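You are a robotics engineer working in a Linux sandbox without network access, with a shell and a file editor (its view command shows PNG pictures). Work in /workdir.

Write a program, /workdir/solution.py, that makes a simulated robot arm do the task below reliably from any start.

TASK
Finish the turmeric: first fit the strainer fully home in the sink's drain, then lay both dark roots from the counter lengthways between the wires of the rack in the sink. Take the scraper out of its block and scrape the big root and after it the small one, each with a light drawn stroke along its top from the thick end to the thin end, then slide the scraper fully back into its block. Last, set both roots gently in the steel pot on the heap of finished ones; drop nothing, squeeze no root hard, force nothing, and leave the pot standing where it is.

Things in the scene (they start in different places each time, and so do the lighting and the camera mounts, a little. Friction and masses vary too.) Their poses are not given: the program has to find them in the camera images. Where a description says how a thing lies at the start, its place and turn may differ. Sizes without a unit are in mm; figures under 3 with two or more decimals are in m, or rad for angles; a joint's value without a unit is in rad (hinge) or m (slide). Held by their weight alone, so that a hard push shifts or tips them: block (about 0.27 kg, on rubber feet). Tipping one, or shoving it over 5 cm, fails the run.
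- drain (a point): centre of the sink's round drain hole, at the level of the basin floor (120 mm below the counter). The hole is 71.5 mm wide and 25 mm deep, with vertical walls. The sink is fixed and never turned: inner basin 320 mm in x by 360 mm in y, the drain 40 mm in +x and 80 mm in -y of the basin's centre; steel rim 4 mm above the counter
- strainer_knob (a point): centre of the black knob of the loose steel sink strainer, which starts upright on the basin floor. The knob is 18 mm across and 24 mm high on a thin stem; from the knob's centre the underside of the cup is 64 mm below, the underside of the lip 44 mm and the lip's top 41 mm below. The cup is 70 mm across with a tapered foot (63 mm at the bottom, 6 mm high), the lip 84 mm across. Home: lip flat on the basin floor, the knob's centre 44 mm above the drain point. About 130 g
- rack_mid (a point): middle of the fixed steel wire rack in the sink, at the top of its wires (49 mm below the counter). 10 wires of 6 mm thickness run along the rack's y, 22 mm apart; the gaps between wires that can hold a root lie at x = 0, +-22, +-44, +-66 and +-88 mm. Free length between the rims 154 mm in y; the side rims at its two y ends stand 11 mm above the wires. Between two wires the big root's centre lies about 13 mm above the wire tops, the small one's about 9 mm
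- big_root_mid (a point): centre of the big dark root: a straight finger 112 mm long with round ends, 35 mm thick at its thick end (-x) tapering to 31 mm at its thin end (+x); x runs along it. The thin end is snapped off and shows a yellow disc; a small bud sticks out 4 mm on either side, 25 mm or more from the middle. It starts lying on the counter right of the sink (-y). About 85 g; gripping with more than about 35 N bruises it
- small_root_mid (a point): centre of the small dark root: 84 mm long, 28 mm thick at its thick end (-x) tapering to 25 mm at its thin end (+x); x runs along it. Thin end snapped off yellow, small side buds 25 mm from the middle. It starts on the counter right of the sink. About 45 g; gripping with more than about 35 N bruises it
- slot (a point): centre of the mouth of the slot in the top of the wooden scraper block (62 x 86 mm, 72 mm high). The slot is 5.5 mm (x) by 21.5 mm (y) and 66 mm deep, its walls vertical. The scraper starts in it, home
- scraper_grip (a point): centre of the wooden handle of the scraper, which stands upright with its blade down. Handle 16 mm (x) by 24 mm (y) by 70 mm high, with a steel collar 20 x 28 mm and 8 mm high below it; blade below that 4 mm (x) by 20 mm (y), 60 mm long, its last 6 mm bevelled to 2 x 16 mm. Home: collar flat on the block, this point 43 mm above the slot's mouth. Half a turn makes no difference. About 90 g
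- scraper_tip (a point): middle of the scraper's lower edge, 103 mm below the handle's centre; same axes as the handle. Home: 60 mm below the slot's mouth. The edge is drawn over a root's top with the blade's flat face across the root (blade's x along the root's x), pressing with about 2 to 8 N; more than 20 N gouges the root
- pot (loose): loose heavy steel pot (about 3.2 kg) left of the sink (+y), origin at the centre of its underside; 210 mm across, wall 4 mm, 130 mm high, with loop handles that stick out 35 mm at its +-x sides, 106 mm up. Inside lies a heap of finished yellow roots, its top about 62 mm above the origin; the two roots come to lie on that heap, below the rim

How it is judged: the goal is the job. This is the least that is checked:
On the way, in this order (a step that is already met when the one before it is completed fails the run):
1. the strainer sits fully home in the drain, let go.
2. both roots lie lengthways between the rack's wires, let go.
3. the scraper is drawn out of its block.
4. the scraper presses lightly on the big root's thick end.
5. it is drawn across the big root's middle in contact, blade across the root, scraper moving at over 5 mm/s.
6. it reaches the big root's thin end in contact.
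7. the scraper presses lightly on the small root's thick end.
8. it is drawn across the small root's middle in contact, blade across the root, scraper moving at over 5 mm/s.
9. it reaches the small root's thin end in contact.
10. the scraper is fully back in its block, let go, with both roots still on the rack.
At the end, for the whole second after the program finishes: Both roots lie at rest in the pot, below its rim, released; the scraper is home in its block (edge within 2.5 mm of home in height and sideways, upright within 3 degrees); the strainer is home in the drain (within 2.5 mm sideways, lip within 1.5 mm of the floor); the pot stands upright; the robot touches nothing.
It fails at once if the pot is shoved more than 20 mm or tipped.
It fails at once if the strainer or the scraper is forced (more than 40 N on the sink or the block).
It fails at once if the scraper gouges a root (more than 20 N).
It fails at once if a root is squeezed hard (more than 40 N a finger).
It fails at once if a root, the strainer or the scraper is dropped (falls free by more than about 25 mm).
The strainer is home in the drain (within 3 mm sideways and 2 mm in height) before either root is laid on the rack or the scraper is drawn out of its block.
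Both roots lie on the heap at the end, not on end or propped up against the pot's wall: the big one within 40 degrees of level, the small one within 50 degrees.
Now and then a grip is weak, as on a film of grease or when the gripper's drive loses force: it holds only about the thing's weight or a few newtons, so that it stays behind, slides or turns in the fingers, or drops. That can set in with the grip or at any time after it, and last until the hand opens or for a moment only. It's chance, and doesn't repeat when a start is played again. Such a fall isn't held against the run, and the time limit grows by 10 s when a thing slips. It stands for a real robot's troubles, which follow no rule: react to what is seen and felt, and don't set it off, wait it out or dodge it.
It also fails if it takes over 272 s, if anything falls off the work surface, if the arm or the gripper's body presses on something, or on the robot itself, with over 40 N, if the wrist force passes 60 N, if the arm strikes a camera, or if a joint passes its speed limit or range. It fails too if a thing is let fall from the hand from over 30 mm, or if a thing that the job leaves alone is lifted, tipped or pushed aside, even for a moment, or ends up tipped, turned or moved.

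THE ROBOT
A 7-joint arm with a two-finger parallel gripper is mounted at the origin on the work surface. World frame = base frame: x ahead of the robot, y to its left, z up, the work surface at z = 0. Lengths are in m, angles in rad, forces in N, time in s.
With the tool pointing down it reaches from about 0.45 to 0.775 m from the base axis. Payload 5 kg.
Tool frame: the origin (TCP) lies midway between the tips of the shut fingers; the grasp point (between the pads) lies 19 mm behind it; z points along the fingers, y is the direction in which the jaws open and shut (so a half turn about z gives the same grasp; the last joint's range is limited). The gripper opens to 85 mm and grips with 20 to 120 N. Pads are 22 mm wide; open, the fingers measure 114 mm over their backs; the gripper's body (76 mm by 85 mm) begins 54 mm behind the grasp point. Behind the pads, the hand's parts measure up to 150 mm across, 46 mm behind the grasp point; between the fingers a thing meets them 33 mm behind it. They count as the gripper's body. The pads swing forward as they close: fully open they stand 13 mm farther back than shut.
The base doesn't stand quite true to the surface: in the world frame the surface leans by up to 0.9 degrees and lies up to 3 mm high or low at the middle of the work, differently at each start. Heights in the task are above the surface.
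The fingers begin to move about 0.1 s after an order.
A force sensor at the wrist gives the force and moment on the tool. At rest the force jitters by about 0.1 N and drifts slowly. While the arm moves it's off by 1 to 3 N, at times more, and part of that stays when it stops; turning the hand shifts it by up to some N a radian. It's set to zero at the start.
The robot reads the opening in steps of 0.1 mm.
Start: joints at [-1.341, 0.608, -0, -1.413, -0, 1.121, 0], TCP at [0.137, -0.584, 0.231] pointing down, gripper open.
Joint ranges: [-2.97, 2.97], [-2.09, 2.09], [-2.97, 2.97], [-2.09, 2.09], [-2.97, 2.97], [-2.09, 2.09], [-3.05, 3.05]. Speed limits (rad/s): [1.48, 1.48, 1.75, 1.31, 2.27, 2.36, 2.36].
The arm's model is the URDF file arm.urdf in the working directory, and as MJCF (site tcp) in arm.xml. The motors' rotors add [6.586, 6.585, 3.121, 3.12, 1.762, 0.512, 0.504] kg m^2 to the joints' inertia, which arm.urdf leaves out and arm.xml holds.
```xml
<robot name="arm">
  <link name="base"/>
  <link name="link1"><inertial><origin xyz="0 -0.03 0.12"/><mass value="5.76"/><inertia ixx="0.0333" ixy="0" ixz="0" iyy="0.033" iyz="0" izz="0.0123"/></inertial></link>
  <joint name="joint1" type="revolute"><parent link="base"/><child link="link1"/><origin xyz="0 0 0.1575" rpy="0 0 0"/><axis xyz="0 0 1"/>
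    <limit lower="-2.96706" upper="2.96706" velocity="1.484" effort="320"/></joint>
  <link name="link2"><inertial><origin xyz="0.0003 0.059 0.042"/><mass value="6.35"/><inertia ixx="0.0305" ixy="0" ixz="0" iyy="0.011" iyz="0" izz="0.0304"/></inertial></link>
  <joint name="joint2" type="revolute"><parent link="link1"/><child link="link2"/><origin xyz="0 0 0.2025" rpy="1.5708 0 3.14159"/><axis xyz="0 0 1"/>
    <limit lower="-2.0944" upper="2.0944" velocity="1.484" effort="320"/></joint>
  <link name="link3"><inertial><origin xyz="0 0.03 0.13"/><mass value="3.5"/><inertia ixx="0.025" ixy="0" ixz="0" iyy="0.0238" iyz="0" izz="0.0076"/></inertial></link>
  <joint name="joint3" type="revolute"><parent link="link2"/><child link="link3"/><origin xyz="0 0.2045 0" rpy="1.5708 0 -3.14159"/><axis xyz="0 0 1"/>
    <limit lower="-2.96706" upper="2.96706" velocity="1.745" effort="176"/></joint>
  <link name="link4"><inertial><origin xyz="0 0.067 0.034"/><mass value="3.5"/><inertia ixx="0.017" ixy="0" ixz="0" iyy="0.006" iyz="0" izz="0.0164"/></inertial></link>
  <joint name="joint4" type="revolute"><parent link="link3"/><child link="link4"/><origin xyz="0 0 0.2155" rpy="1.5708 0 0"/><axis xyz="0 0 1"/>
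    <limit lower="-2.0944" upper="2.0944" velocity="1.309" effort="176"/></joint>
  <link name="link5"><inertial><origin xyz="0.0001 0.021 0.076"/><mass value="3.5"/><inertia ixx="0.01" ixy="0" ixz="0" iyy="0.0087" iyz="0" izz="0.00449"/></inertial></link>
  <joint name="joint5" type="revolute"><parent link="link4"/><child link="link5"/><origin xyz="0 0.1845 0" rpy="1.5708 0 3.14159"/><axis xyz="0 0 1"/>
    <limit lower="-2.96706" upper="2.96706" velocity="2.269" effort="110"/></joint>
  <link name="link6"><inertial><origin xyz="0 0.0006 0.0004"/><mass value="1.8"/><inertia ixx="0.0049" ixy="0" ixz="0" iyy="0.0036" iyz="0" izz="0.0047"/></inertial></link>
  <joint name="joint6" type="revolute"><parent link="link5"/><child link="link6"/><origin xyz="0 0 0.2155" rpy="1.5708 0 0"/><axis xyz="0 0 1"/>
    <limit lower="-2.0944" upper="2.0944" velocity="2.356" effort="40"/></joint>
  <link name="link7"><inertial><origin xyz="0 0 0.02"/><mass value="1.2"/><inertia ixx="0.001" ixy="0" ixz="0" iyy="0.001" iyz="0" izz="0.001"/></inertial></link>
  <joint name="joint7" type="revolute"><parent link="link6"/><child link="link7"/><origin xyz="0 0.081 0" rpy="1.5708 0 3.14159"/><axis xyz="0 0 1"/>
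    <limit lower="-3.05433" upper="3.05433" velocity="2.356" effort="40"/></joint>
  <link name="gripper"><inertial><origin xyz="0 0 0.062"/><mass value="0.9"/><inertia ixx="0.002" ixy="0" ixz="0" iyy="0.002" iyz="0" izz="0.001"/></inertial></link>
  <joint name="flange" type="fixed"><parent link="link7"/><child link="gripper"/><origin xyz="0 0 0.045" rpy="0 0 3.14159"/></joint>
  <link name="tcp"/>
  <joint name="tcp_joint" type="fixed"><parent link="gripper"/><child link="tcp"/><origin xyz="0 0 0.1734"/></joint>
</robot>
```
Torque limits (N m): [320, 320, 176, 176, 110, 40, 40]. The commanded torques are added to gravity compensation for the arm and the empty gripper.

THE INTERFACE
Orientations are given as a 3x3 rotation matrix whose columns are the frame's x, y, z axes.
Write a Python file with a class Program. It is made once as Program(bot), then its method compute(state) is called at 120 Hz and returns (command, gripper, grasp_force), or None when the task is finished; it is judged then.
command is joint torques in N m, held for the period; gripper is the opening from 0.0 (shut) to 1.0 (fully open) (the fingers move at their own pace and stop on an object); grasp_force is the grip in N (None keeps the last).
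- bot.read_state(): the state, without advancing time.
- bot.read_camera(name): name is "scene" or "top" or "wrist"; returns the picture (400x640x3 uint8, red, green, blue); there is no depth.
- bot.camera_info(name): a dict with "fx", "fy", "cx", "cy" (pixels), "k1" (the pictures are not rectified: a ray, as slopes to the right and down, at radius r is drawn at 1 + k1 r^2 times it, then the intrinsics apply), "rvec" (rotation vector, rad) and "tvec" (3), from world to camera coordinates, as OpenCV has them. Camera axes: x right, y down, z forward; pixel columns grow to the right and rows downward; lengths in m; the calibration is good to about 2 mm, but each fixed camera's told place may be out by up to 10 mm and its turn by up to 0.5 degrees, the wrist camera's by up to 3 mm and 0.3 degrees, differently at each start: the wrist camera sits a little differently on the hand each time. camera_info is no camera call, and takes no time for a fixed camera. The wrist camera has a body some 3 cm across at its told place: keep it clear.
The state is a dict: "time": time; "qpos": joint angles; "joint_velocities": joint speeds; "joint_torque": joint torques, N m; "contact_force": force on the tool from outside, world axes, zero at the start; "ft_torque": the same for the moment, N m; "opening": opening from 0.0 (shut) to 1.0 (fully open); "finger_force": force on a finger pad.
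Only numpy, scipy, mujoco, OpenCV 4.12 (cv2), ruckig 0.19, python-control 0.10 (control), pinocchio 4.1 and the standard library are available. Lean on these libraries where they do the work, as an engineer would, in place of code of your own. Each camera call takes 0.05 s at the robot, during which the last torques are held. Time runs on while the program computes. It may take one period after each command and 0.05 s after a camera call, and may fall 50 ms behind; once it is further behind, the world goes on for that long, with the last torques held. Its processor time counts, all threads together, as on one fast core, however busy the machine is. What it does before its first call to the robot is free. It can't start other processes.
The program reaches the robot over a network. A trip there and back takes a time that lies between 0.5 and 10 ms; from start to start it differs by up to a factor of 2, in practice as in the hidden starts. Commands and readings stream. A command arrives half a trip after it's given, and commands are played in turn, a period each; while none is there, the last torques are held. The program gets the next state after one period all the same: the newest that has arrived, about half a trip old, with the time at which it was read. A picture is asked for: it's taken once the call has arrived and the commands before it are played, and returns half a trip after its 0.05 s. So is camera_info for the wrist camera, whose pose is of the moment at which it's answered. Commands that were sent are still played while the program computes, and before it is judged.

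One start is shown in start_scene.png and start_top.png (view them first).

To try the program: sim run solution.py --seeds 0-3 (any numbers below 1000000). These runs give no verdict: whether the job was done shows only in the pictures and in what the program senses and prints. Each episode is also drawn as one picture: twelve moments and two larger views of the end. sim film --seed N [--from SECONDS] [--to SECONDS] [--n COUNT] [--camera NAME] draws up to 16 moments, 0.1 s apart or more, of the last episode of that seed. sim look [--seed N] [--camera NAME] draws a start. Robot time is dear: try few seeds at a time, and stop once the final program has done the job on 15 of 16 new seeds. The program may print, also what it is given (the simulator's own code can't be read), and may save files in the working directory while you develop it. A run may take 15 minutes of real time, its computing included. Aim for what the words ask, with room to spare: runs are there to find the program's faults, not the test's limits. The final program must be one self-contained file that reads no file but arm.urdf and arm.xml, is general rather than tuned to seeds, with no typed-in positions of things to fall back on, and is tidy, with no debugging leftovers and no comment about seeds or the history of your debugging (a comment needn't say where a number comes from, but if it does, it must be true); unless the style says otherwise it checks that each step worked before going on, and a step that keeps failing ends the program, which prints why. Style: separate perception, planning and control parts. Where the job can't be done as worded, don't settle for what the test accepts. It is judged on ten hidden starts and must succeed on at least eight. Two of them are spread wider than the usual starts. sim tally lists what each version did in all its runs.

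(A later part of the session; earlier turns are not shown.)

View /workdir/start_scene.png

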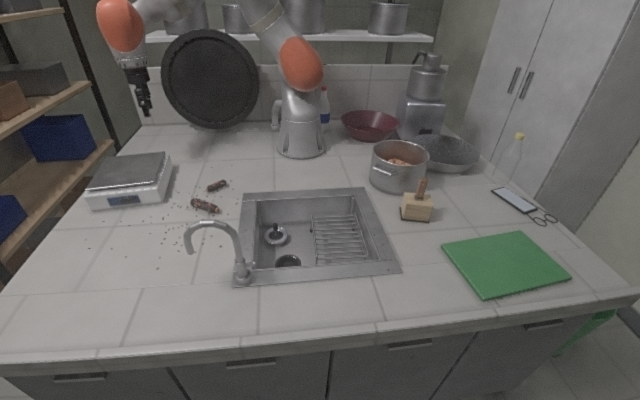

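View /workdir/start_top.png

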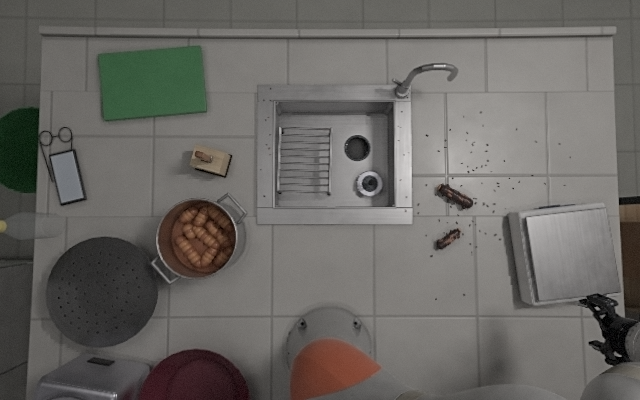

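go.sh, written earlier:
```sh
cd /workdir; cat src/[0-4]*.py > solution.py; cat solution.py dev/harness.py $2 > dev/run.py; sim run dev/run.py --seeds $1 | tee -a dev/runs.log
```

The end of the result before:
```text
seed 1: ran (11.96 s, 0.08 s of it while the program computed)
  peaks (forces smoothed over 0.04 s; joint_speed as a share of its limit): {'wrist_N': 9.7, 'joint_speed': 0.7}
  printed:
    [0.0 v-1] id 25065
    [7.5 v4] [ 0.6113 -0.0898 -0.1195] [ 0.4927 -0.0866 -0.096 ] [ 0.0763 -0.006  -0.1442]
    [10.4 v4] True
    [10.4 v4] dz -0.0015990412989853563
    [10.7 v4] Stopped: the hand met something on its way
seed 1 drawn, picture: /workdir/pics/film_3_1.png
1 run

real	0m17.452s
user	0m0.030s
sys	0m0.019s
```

```bash
cd /workdir; export PYTHONPATH=dev; python3 -c "
from lib import *
L,V=load(25065);k=L[:,0]>10.25;print(np.c_[L[k,0],L[k,3]*1e3,L[k,6]*1e3,L[k,7:10]])"
```

```text
Traceback (most recent call last):
  File "<string>", line 2, in <module>
    from lib import *
  File "/workdir/dev/lib.py", line 2, in <module>
    exec(''.join(open(f).read() for f in sorted(glob.glob('src/[0-4]*.py'))))
    ~~~~^^^^^^^^^^^^^^^^^^^^^^^^^^^^^^^^^^^^^^^^^^^^^^^^^^^^^^^^^^^^^^^^^^^^^
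  File "<string>", line 11, in <module>
ModuleNotFoundError: No module named 'cv2'
```

```bash
cd /workdir; echo $PYTHONPATH; cat > dev/py <<'E'
#!/bin/bash
cd /workdir; OPENBLAS_NUM_THREADS=1 PYTHONPATH=$PYTHONPATH:dev exec python3 "$@"
E
chmod +x dev/py; dev/py -c "
from lib import *
L,V=load(25065);k=L[:,0]>10.25;print(np.c_[L[k,0],L[k,3]*1e3,L[k,6]*1e3,L[k,7:10]])"
```

```text
[[ 10.2583 -43.9303 -43.7917   0.3501  -0.0054   0.3563]
 [ 10.2667 -43.9969 -43.8608   0.4033  -0.0666   0.3601]
 [ 10.275  -44.0636 -43.921    0.378   -0.1777   0.2721]
 [ 10.2833 -44.1303 -43.9945   0.4361  -0.2107   0.1768]
 [ 10.2917 -44.1969 -44.0741   0.4961  -0.175    0.2002]
 [ 10.3    -44.2636 -44.1393   0.5522  -0.2525   0.1909]
 [ 10.3083 -44.3303 -44.1946   0.4634  -0.2377   0.1026]
 [ 10.3167 -44.3969 -44.2721   0.388   -0.1855   0.0416]
 [ 10.325  -44.4636 -44.326    0.4837  -0.2507   0.1859]
 [ 10.3333 -44.5303 -44.4022   0.478   -0.2639   0.2145]
 [ 10.3417 -44.5969 -44.469    0.3949  -0.21     0.3069]
 [ 10.35   -44.6636 -44.53     0.1397  -0.1949   1.886 ]
 [ 10.3583 -44.7303 -44.5681  -0.2564  -0.1263   5.0912]
 [ 10.3667 -44.7969 -44.599   -0.7172  -0.1727   8.7025]
 [ 10.375  -44.8289 -44.6058  -1.2267  -0.1241  11.4254]
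 [ 10.3833 -44.8289 -44.5771  -1.6488  -0.1709  12.6736]
 [ 10.3917 -44.8279 -44.5612  -1.7273  -0.2386  12.1549]
 [ 10.4    -44.8211 -44.5126  -1.4492  -0.197    9.5515]
 [ 10.4083 -44.8028 -44.4436  -0.893   -0.1957   6.5849]
 [ 10.4167 -44.7671 -44.3845  -0.2265  -0.2114   4.7762]
 [ 10.425  -44.7083 -44.3762   0.01    -0.1763   3.3574]
 [ 10.4333 -44.6205 -44.3778  -0.1803  -0.0764   2.0909]
 [ 10.4417 -44.498  -44.3331  -0.055   -0.062    1.304 ]
 [ 10.45   -44.3352 -44.291    0.2816   0.0396   0.8721]
 [ 10.4583 -44.1315 -44.2297   0.1787   0.162    0.1394]
 [ 10.4667 -43.8924 -44.0961  -0.009    0.1725  -0.5312]
 [ 10.475  -43.6237 -43.9195   0.2002   0.0294  -0.8448]
 [ 10.4833 -43.3311 -43.7012   0.4389  -0.139   -0.8353]
 [ 10.4917 -43.0205 -43.4317   0.3749  -0.2125  -1.0187]
 [ 10.5    -42.6976 -43.1535   0.3474  -0.1609  -0.9892]
 [ 10.5083 -42.3682 -42.8395   0.5764  -0.3508  -0.7693]
 [ 10.5167 -42.0382 -42.5248   0.5249  -0.5146  -0.6721]
 [ 10.525  -41.7132 -42.1779   0.1648  -0.4958  -0.5963]
 [ 10.5333 -41.3992 -41.8371   0.2563  -0.3934  -0.4576]
 [ 10.5417 -41.1018 -41.5001   0.2962  -0.3744  -0.1949]
 [ 10.55   -40.8268 -41.1858   0.2177  -0.3954  -0.0629]
 [ 10.5583 -40.5802 -40.8771   0.0986  -0.4071  -0.0715]
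 [ 10.5667 -40.3675 -40.6139   0.1581  -0.2101   0.1287]
 [ 10.575  -40.1946 -40.3834   0.1686  -0.0888   0.394 ]
 [ 10.5833 -40.063  -40.1858   0.173    0.0155   0.6656]
 [ 10.5917 -39.9675 -40.0471   0.2609   0.0711   0.9182]
 [ 10.6    -39.9023 -39.9443   0.4556   0.1011   1.0874]
 [ 10.6083 -39.8616 -39.9009   0.3763   0.1978   1.0573]
 [ 10.6167 -39.8397 -39.8728   0.3662   0.0904   0.9138]
 [ 10.625  -39.8307 -39.891    0.382   -0.0177   0.74  ]
 [ 10.6333 -39.8289 -39.911    0.362    0.1238   0.5062]
 [ 10.6417 -39.8289 -39.9584   0.3725   0.0833   0.2892]
 [ 10.65   -39.8289 -39.9962   0.3241  -0.0302   0.0954]]
```

```bash
cd /workdir; cat > dev/ed.py <<'E'
import glob
def sub(n,a,b):
    f=glob.glob('src/%d*.py'%n)[0];s=open(f).read();assert a in s,a;open(f,'w').write(s.replace(a,b))
def block(n,a,z,b):
    f=glob.glob('src/%d*.py'%n)[0];s=open(f).read();i=s.index(a);j=s.index(z,i+1) if z else len(s);open(f,'w').write(s[:i]+b+s[j:])
E
dev/py - <<'E'
from ed import *
sub(2,"bumped |= np.linalg.norm(self.raw_force - start_force) > allowed_force","""push = self.raw_force - start_force
            against = -push @ unit(goal.p - self.target.p)
            bumped |= max(against, np.linalg.norm(push) - 8) > allowed_force""")
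sub(3,"a.touch(.02,.008)","a.touch(.02,.006)");sub(3,"6,.015","6,.01");sub(3,"2.5,.015","2.5,.008");sub(3,".016,.008",".016,.005");sub(3,"4,.02)","4,.012)");sub(3,".05,.015",".05,.012")
E
bash dev/go.sh 1;  dev/py -c "
from lib import *
L,V=load(25065);trace(L);sheet(V[5:29],4,'dev/s1.png',z=.75);sheet(V[29:],4,'dev/s2.png',z=.75)"
```

```text
seed 1: ran (146.31 s, 0.16 s of it while the program computed)
  peaks (forces smoothed over 0.04 s; joint_speed as a share of its limit): {'wrist_N': 10.02, 'joint_speed': 0.7}
  printed:
    [0.0 v-1] id 25065
    [7.5 v4] [ 0.6113 -0.0898 -0.1195] [ 0.4927 -0.0866 -0.096 ] [ 0.0763 -0.006  -0.1442]
    [10.8 v4] True
    [10.8 v4] dz -0.0015855447093730789
    [12.9 v4] 0.016586943793911006
    [18.5 v7] seat [ 0.0004 -0.     -0.0014]
    [22.9 v9] home [-0.0006 -0.0002  0.0016]
    [25.3 v11] Pose(p=array([ 0.5673,  0.0804, -0.0501]), R=array([[ 0.9992,  0.04  ,  0.    ],
           [-0.04  ,  0.9992,  0.    ],
           [ 0.    ,  0.    ,  1.    ]]))
    [28.3 v13] Root(name='big root', length=0.112, thick_radius=0.0175, thin_radius=0.0155, centre=array([ 0.5282, -0.3564,  0.0149]), axis=array([-0.0216, -0.9997, -0.0061]))
    [30.1 v13] False
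    [31.0 v13] 0.032570725995316165
    [37.3 v16] rack [0.0446 0.     0.0115]
    [40.8 v18] [0.0437 0.0007 0.0125] [-0.0309 -0.9993 -0.0212]
    [44.4 v20] Root(name='small root', length=0.084, thick_radius=0.014, thin_radius=0.0125, centre=array([ 0.3363, -0.3841,  0.0173]), axis=array([ 0.5536, -0.8306, -0.0609]))
    [46.1 v20] False
    [47.2 v20] 0.02583542154566745
    [53.0 v23] rack [-0.0434  0.0001  0.0117]
    [56.4 v25] [-0.0433  0.0009  0.0117] [ 0.0818  0.991  -0.1056]
    [60.3 v27] Pose(p=array([0.5687, 0.362 , 0.0717]), R=array([[ 0.9655,  0.2605,  0.    ],
           [-0.2605,  0.9655,  0.    ],
           [ 0.    ,  0.    ,  1.    ]]))
    [63.8 v28] 0.01528009367681499 [-0.0421  0.0777  1.6479]
    [66.1 v29] [-0.      0.      0.0717]
    [72.0 v33] True 0.007253920773289568
    [76.5 v33] 0.983640081799591
    [81.7 v35] True 0.011722037197145915
    [85.1 v35] 1.0
    [110.4 v37] in [-0.0009 -0.0005  0.0003]
    [114.1 v38] [0.2772 0.3287 0.135 ]
    [118.5 v40] [0.0435 0.0006 0.0127] [-0.0386 -0.9991 -0.0187]
    [120.3 v40] False
    [121.0 v40] 0.032570725995316165
    [126.3 v41] True 0.0633484010510123
    [134.3 v45] [-0.0432  0.0008  0.0112] [ 0.0635  0.9936 -0.0939]
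    [136.1 v45] False
    [136.8 v45] 0.025734894613583137
    [141.8 v46] True 0.06406458810967408
seed 1 drawn, picture: /workdir/pics/film_4_1.png
1 run
```

View /workdir/dev/s1.png

View /workdir/dev/s2.png

View /workdir/dev/p.png

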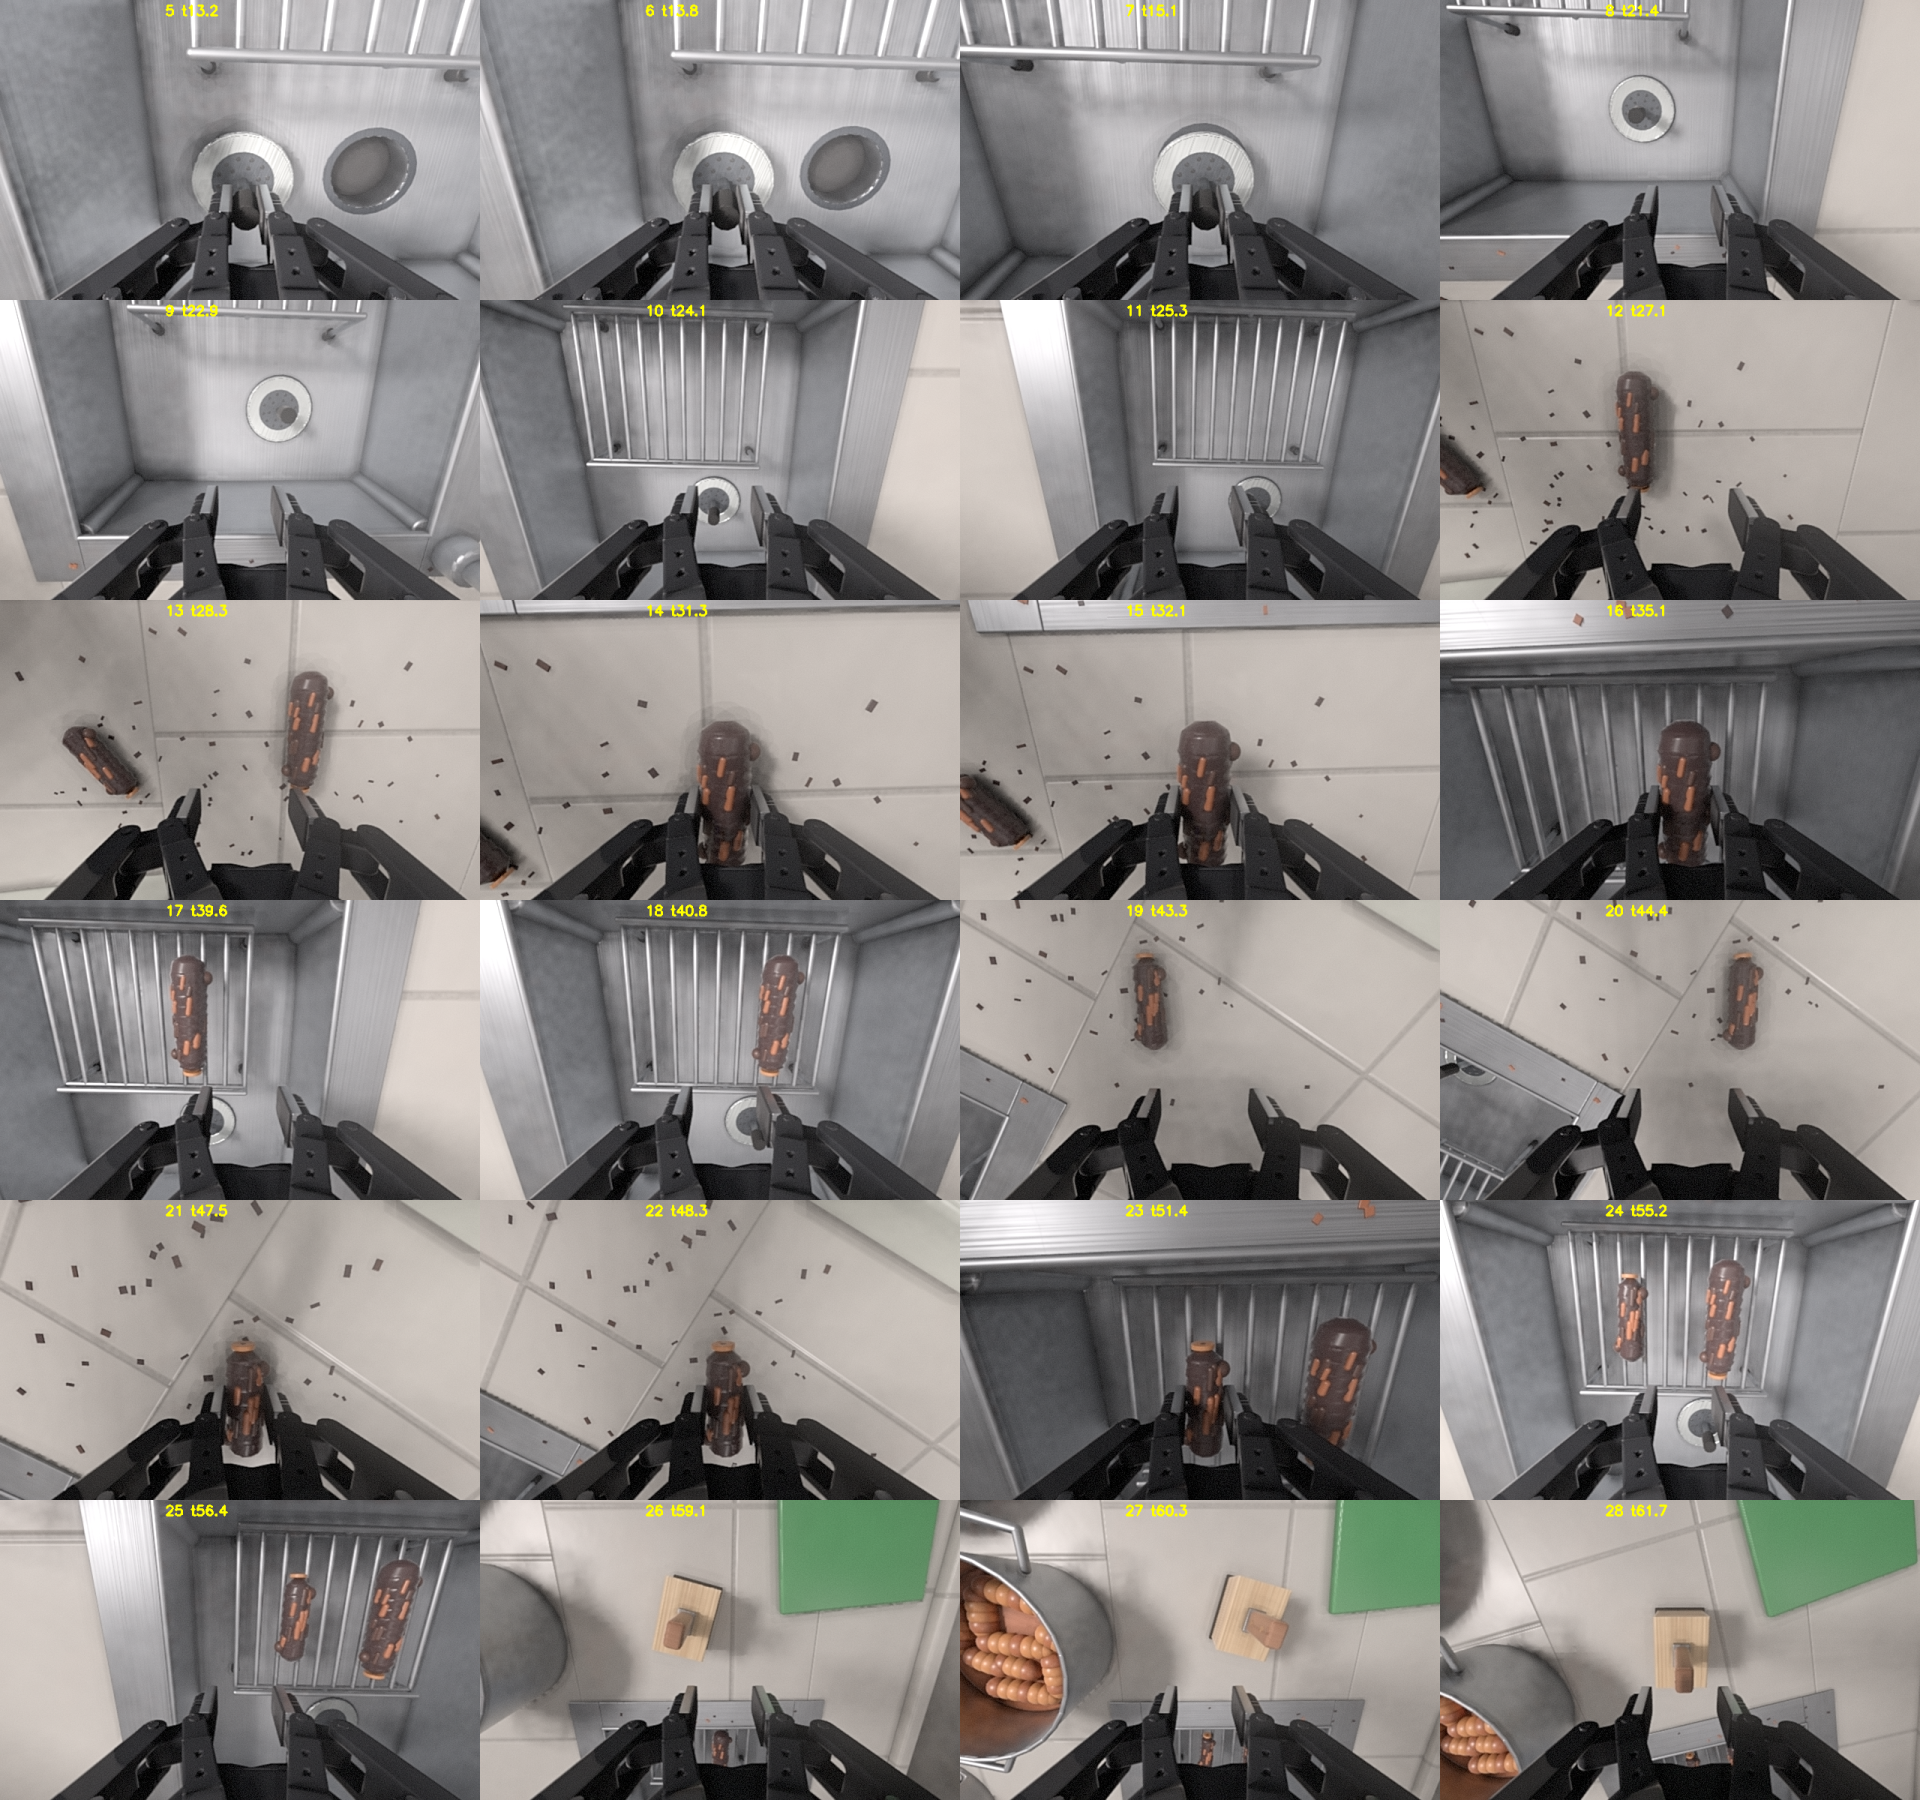

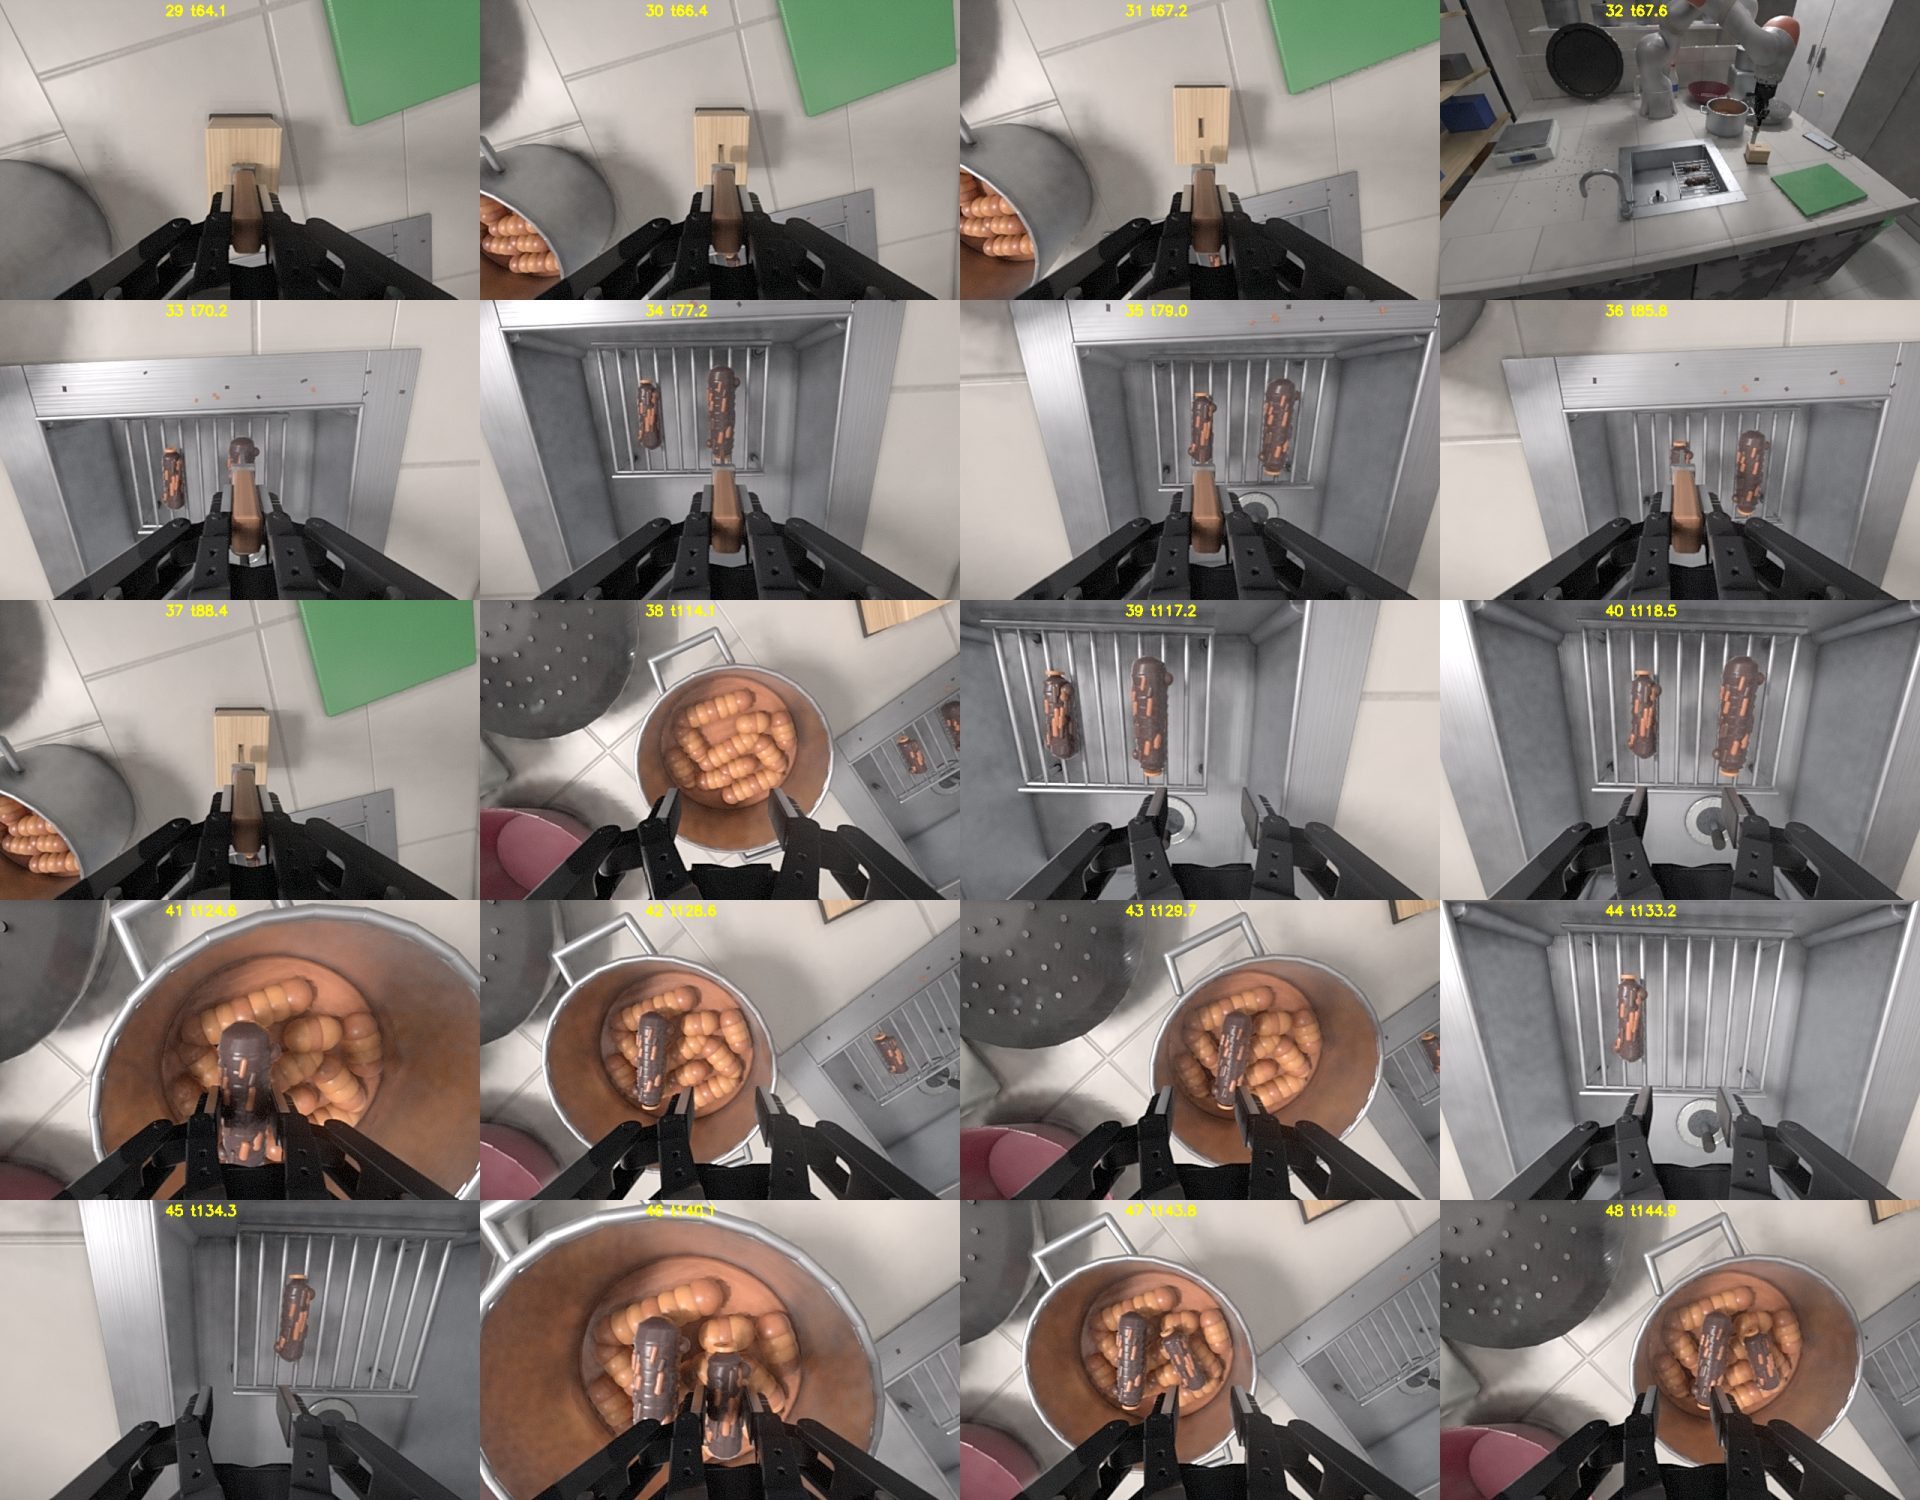

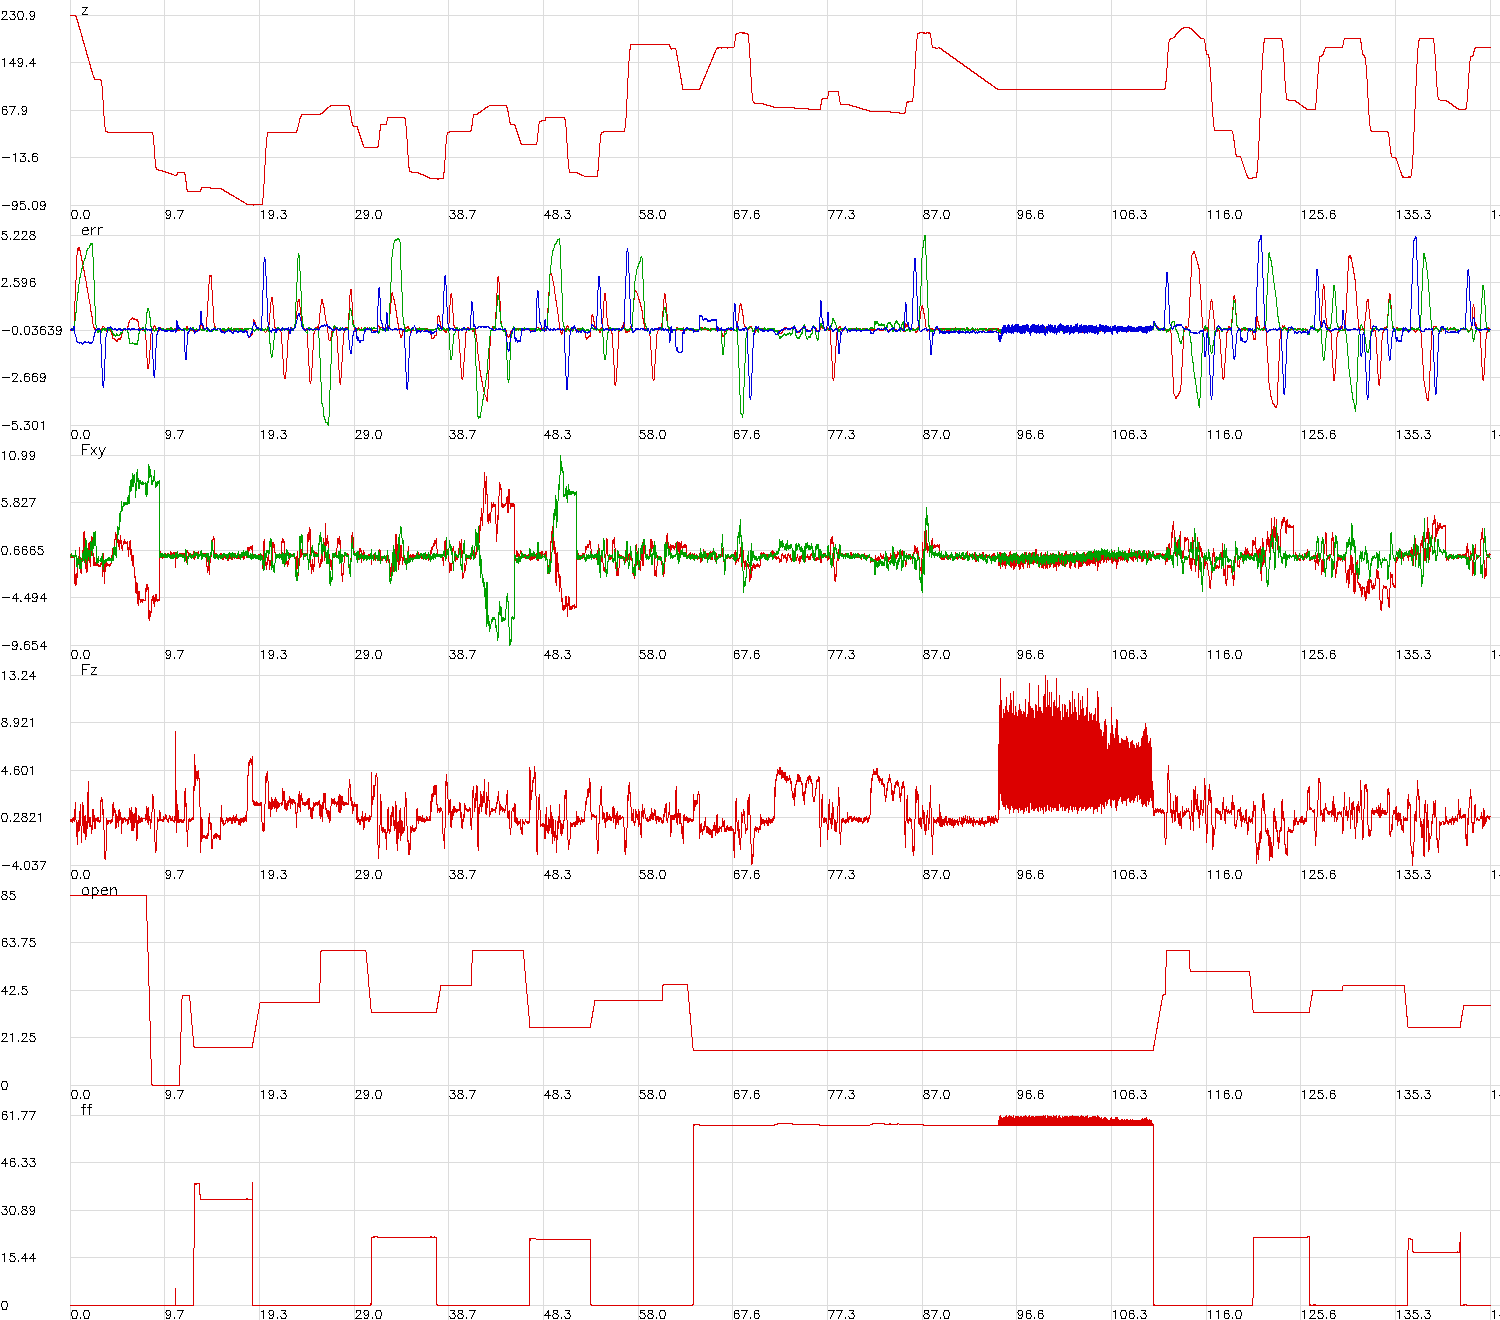

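```bash
cd /workdir; dev/py - <<'E'
from lib import *
import copy
L,V=load(25065)
o=[];ids=(30,31,33,34,36,16,23,41,46)
held=Pose(np.array([0,0,-.012]),np.array([[0,1,0],[1,0,0],[0,0,-1.]]))
for i in ids:
    v=V[i]
    if 30<=i<=36:
        l=box_outline(v,'warm',v.tool@held,HANDLE_HALF);mark([l])
        for p in v.project((v.tool@held).apply([[0,.008,-.103],[.01,.014,-.043],[-.01,.014,-.043]])):cv2.circle(v.draw,tuple(np.int32(p+.5)),0,(0,0,255),-1)
    o.append(v)
for ch in('red','yellow'):
  for i in ids:
    v=copy.copy(V[i]);v.draw=cv2.cvtColor(np.uint8(np.clip(getattr(v,ch)*1500+50,0,255)),cv2.COLOR_GRAY2BGR);v.draw[...,0][v.clear<.5]=120;o.append(v)
sheet(o,9,crop=(150,370,285,370),z=2.6)
E
```

View /workdir/dev/m.png

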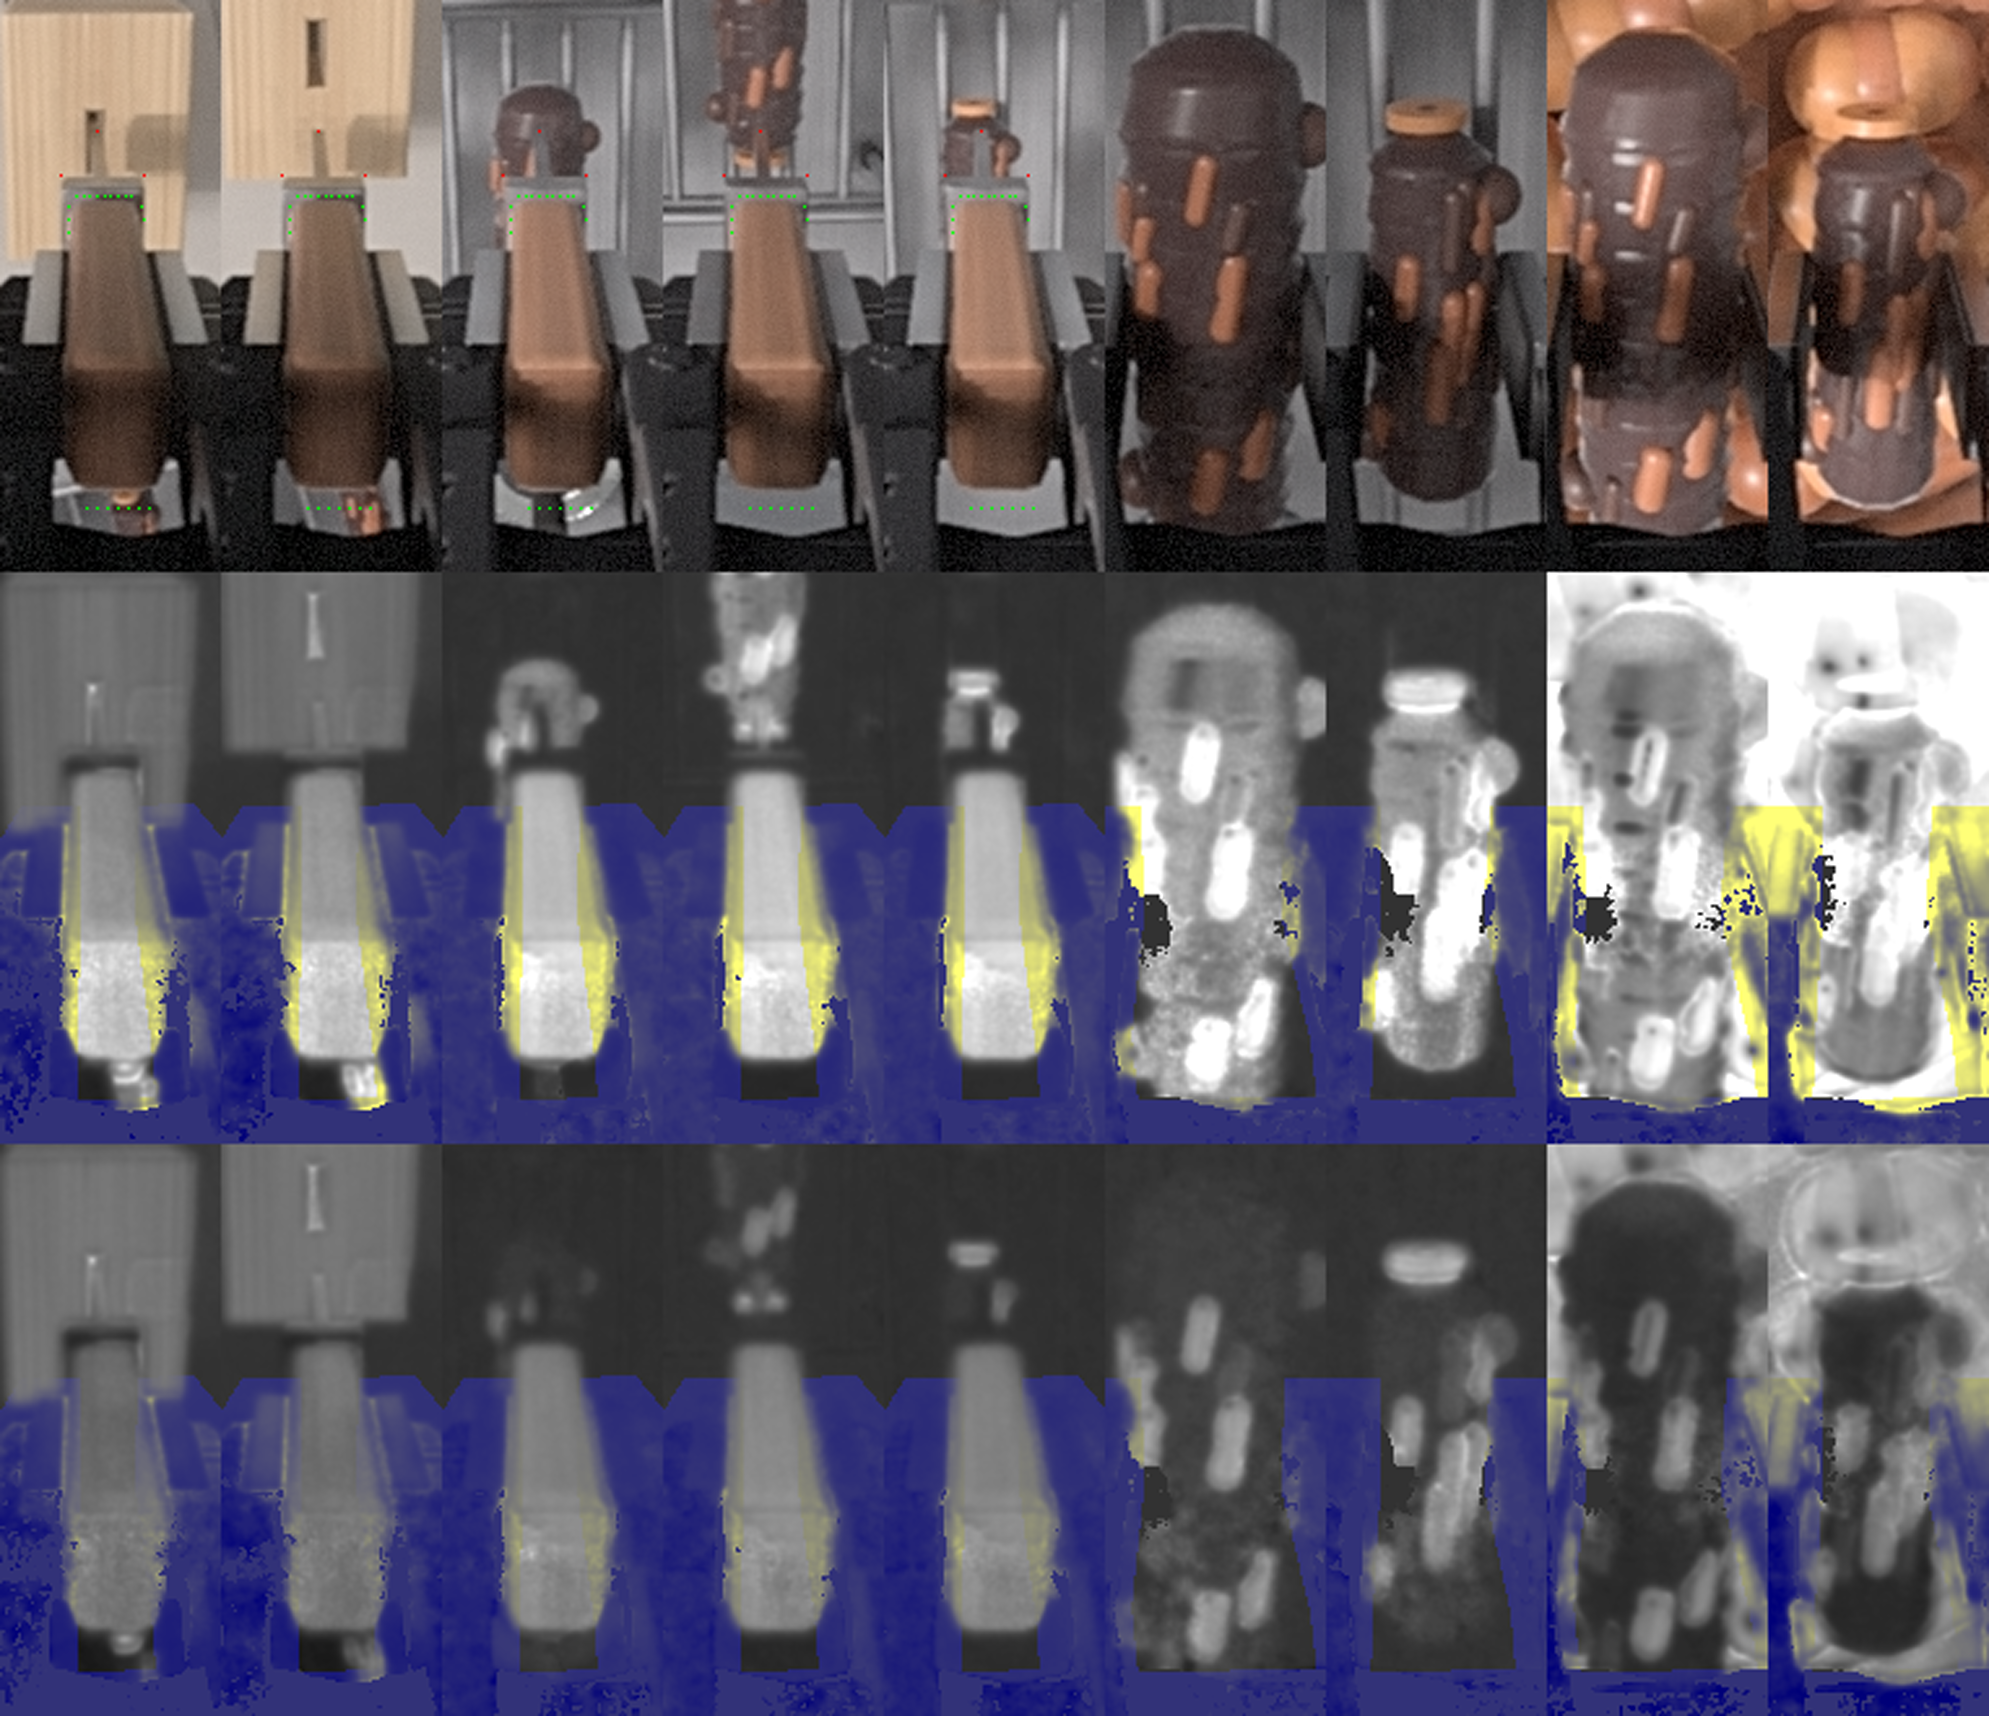

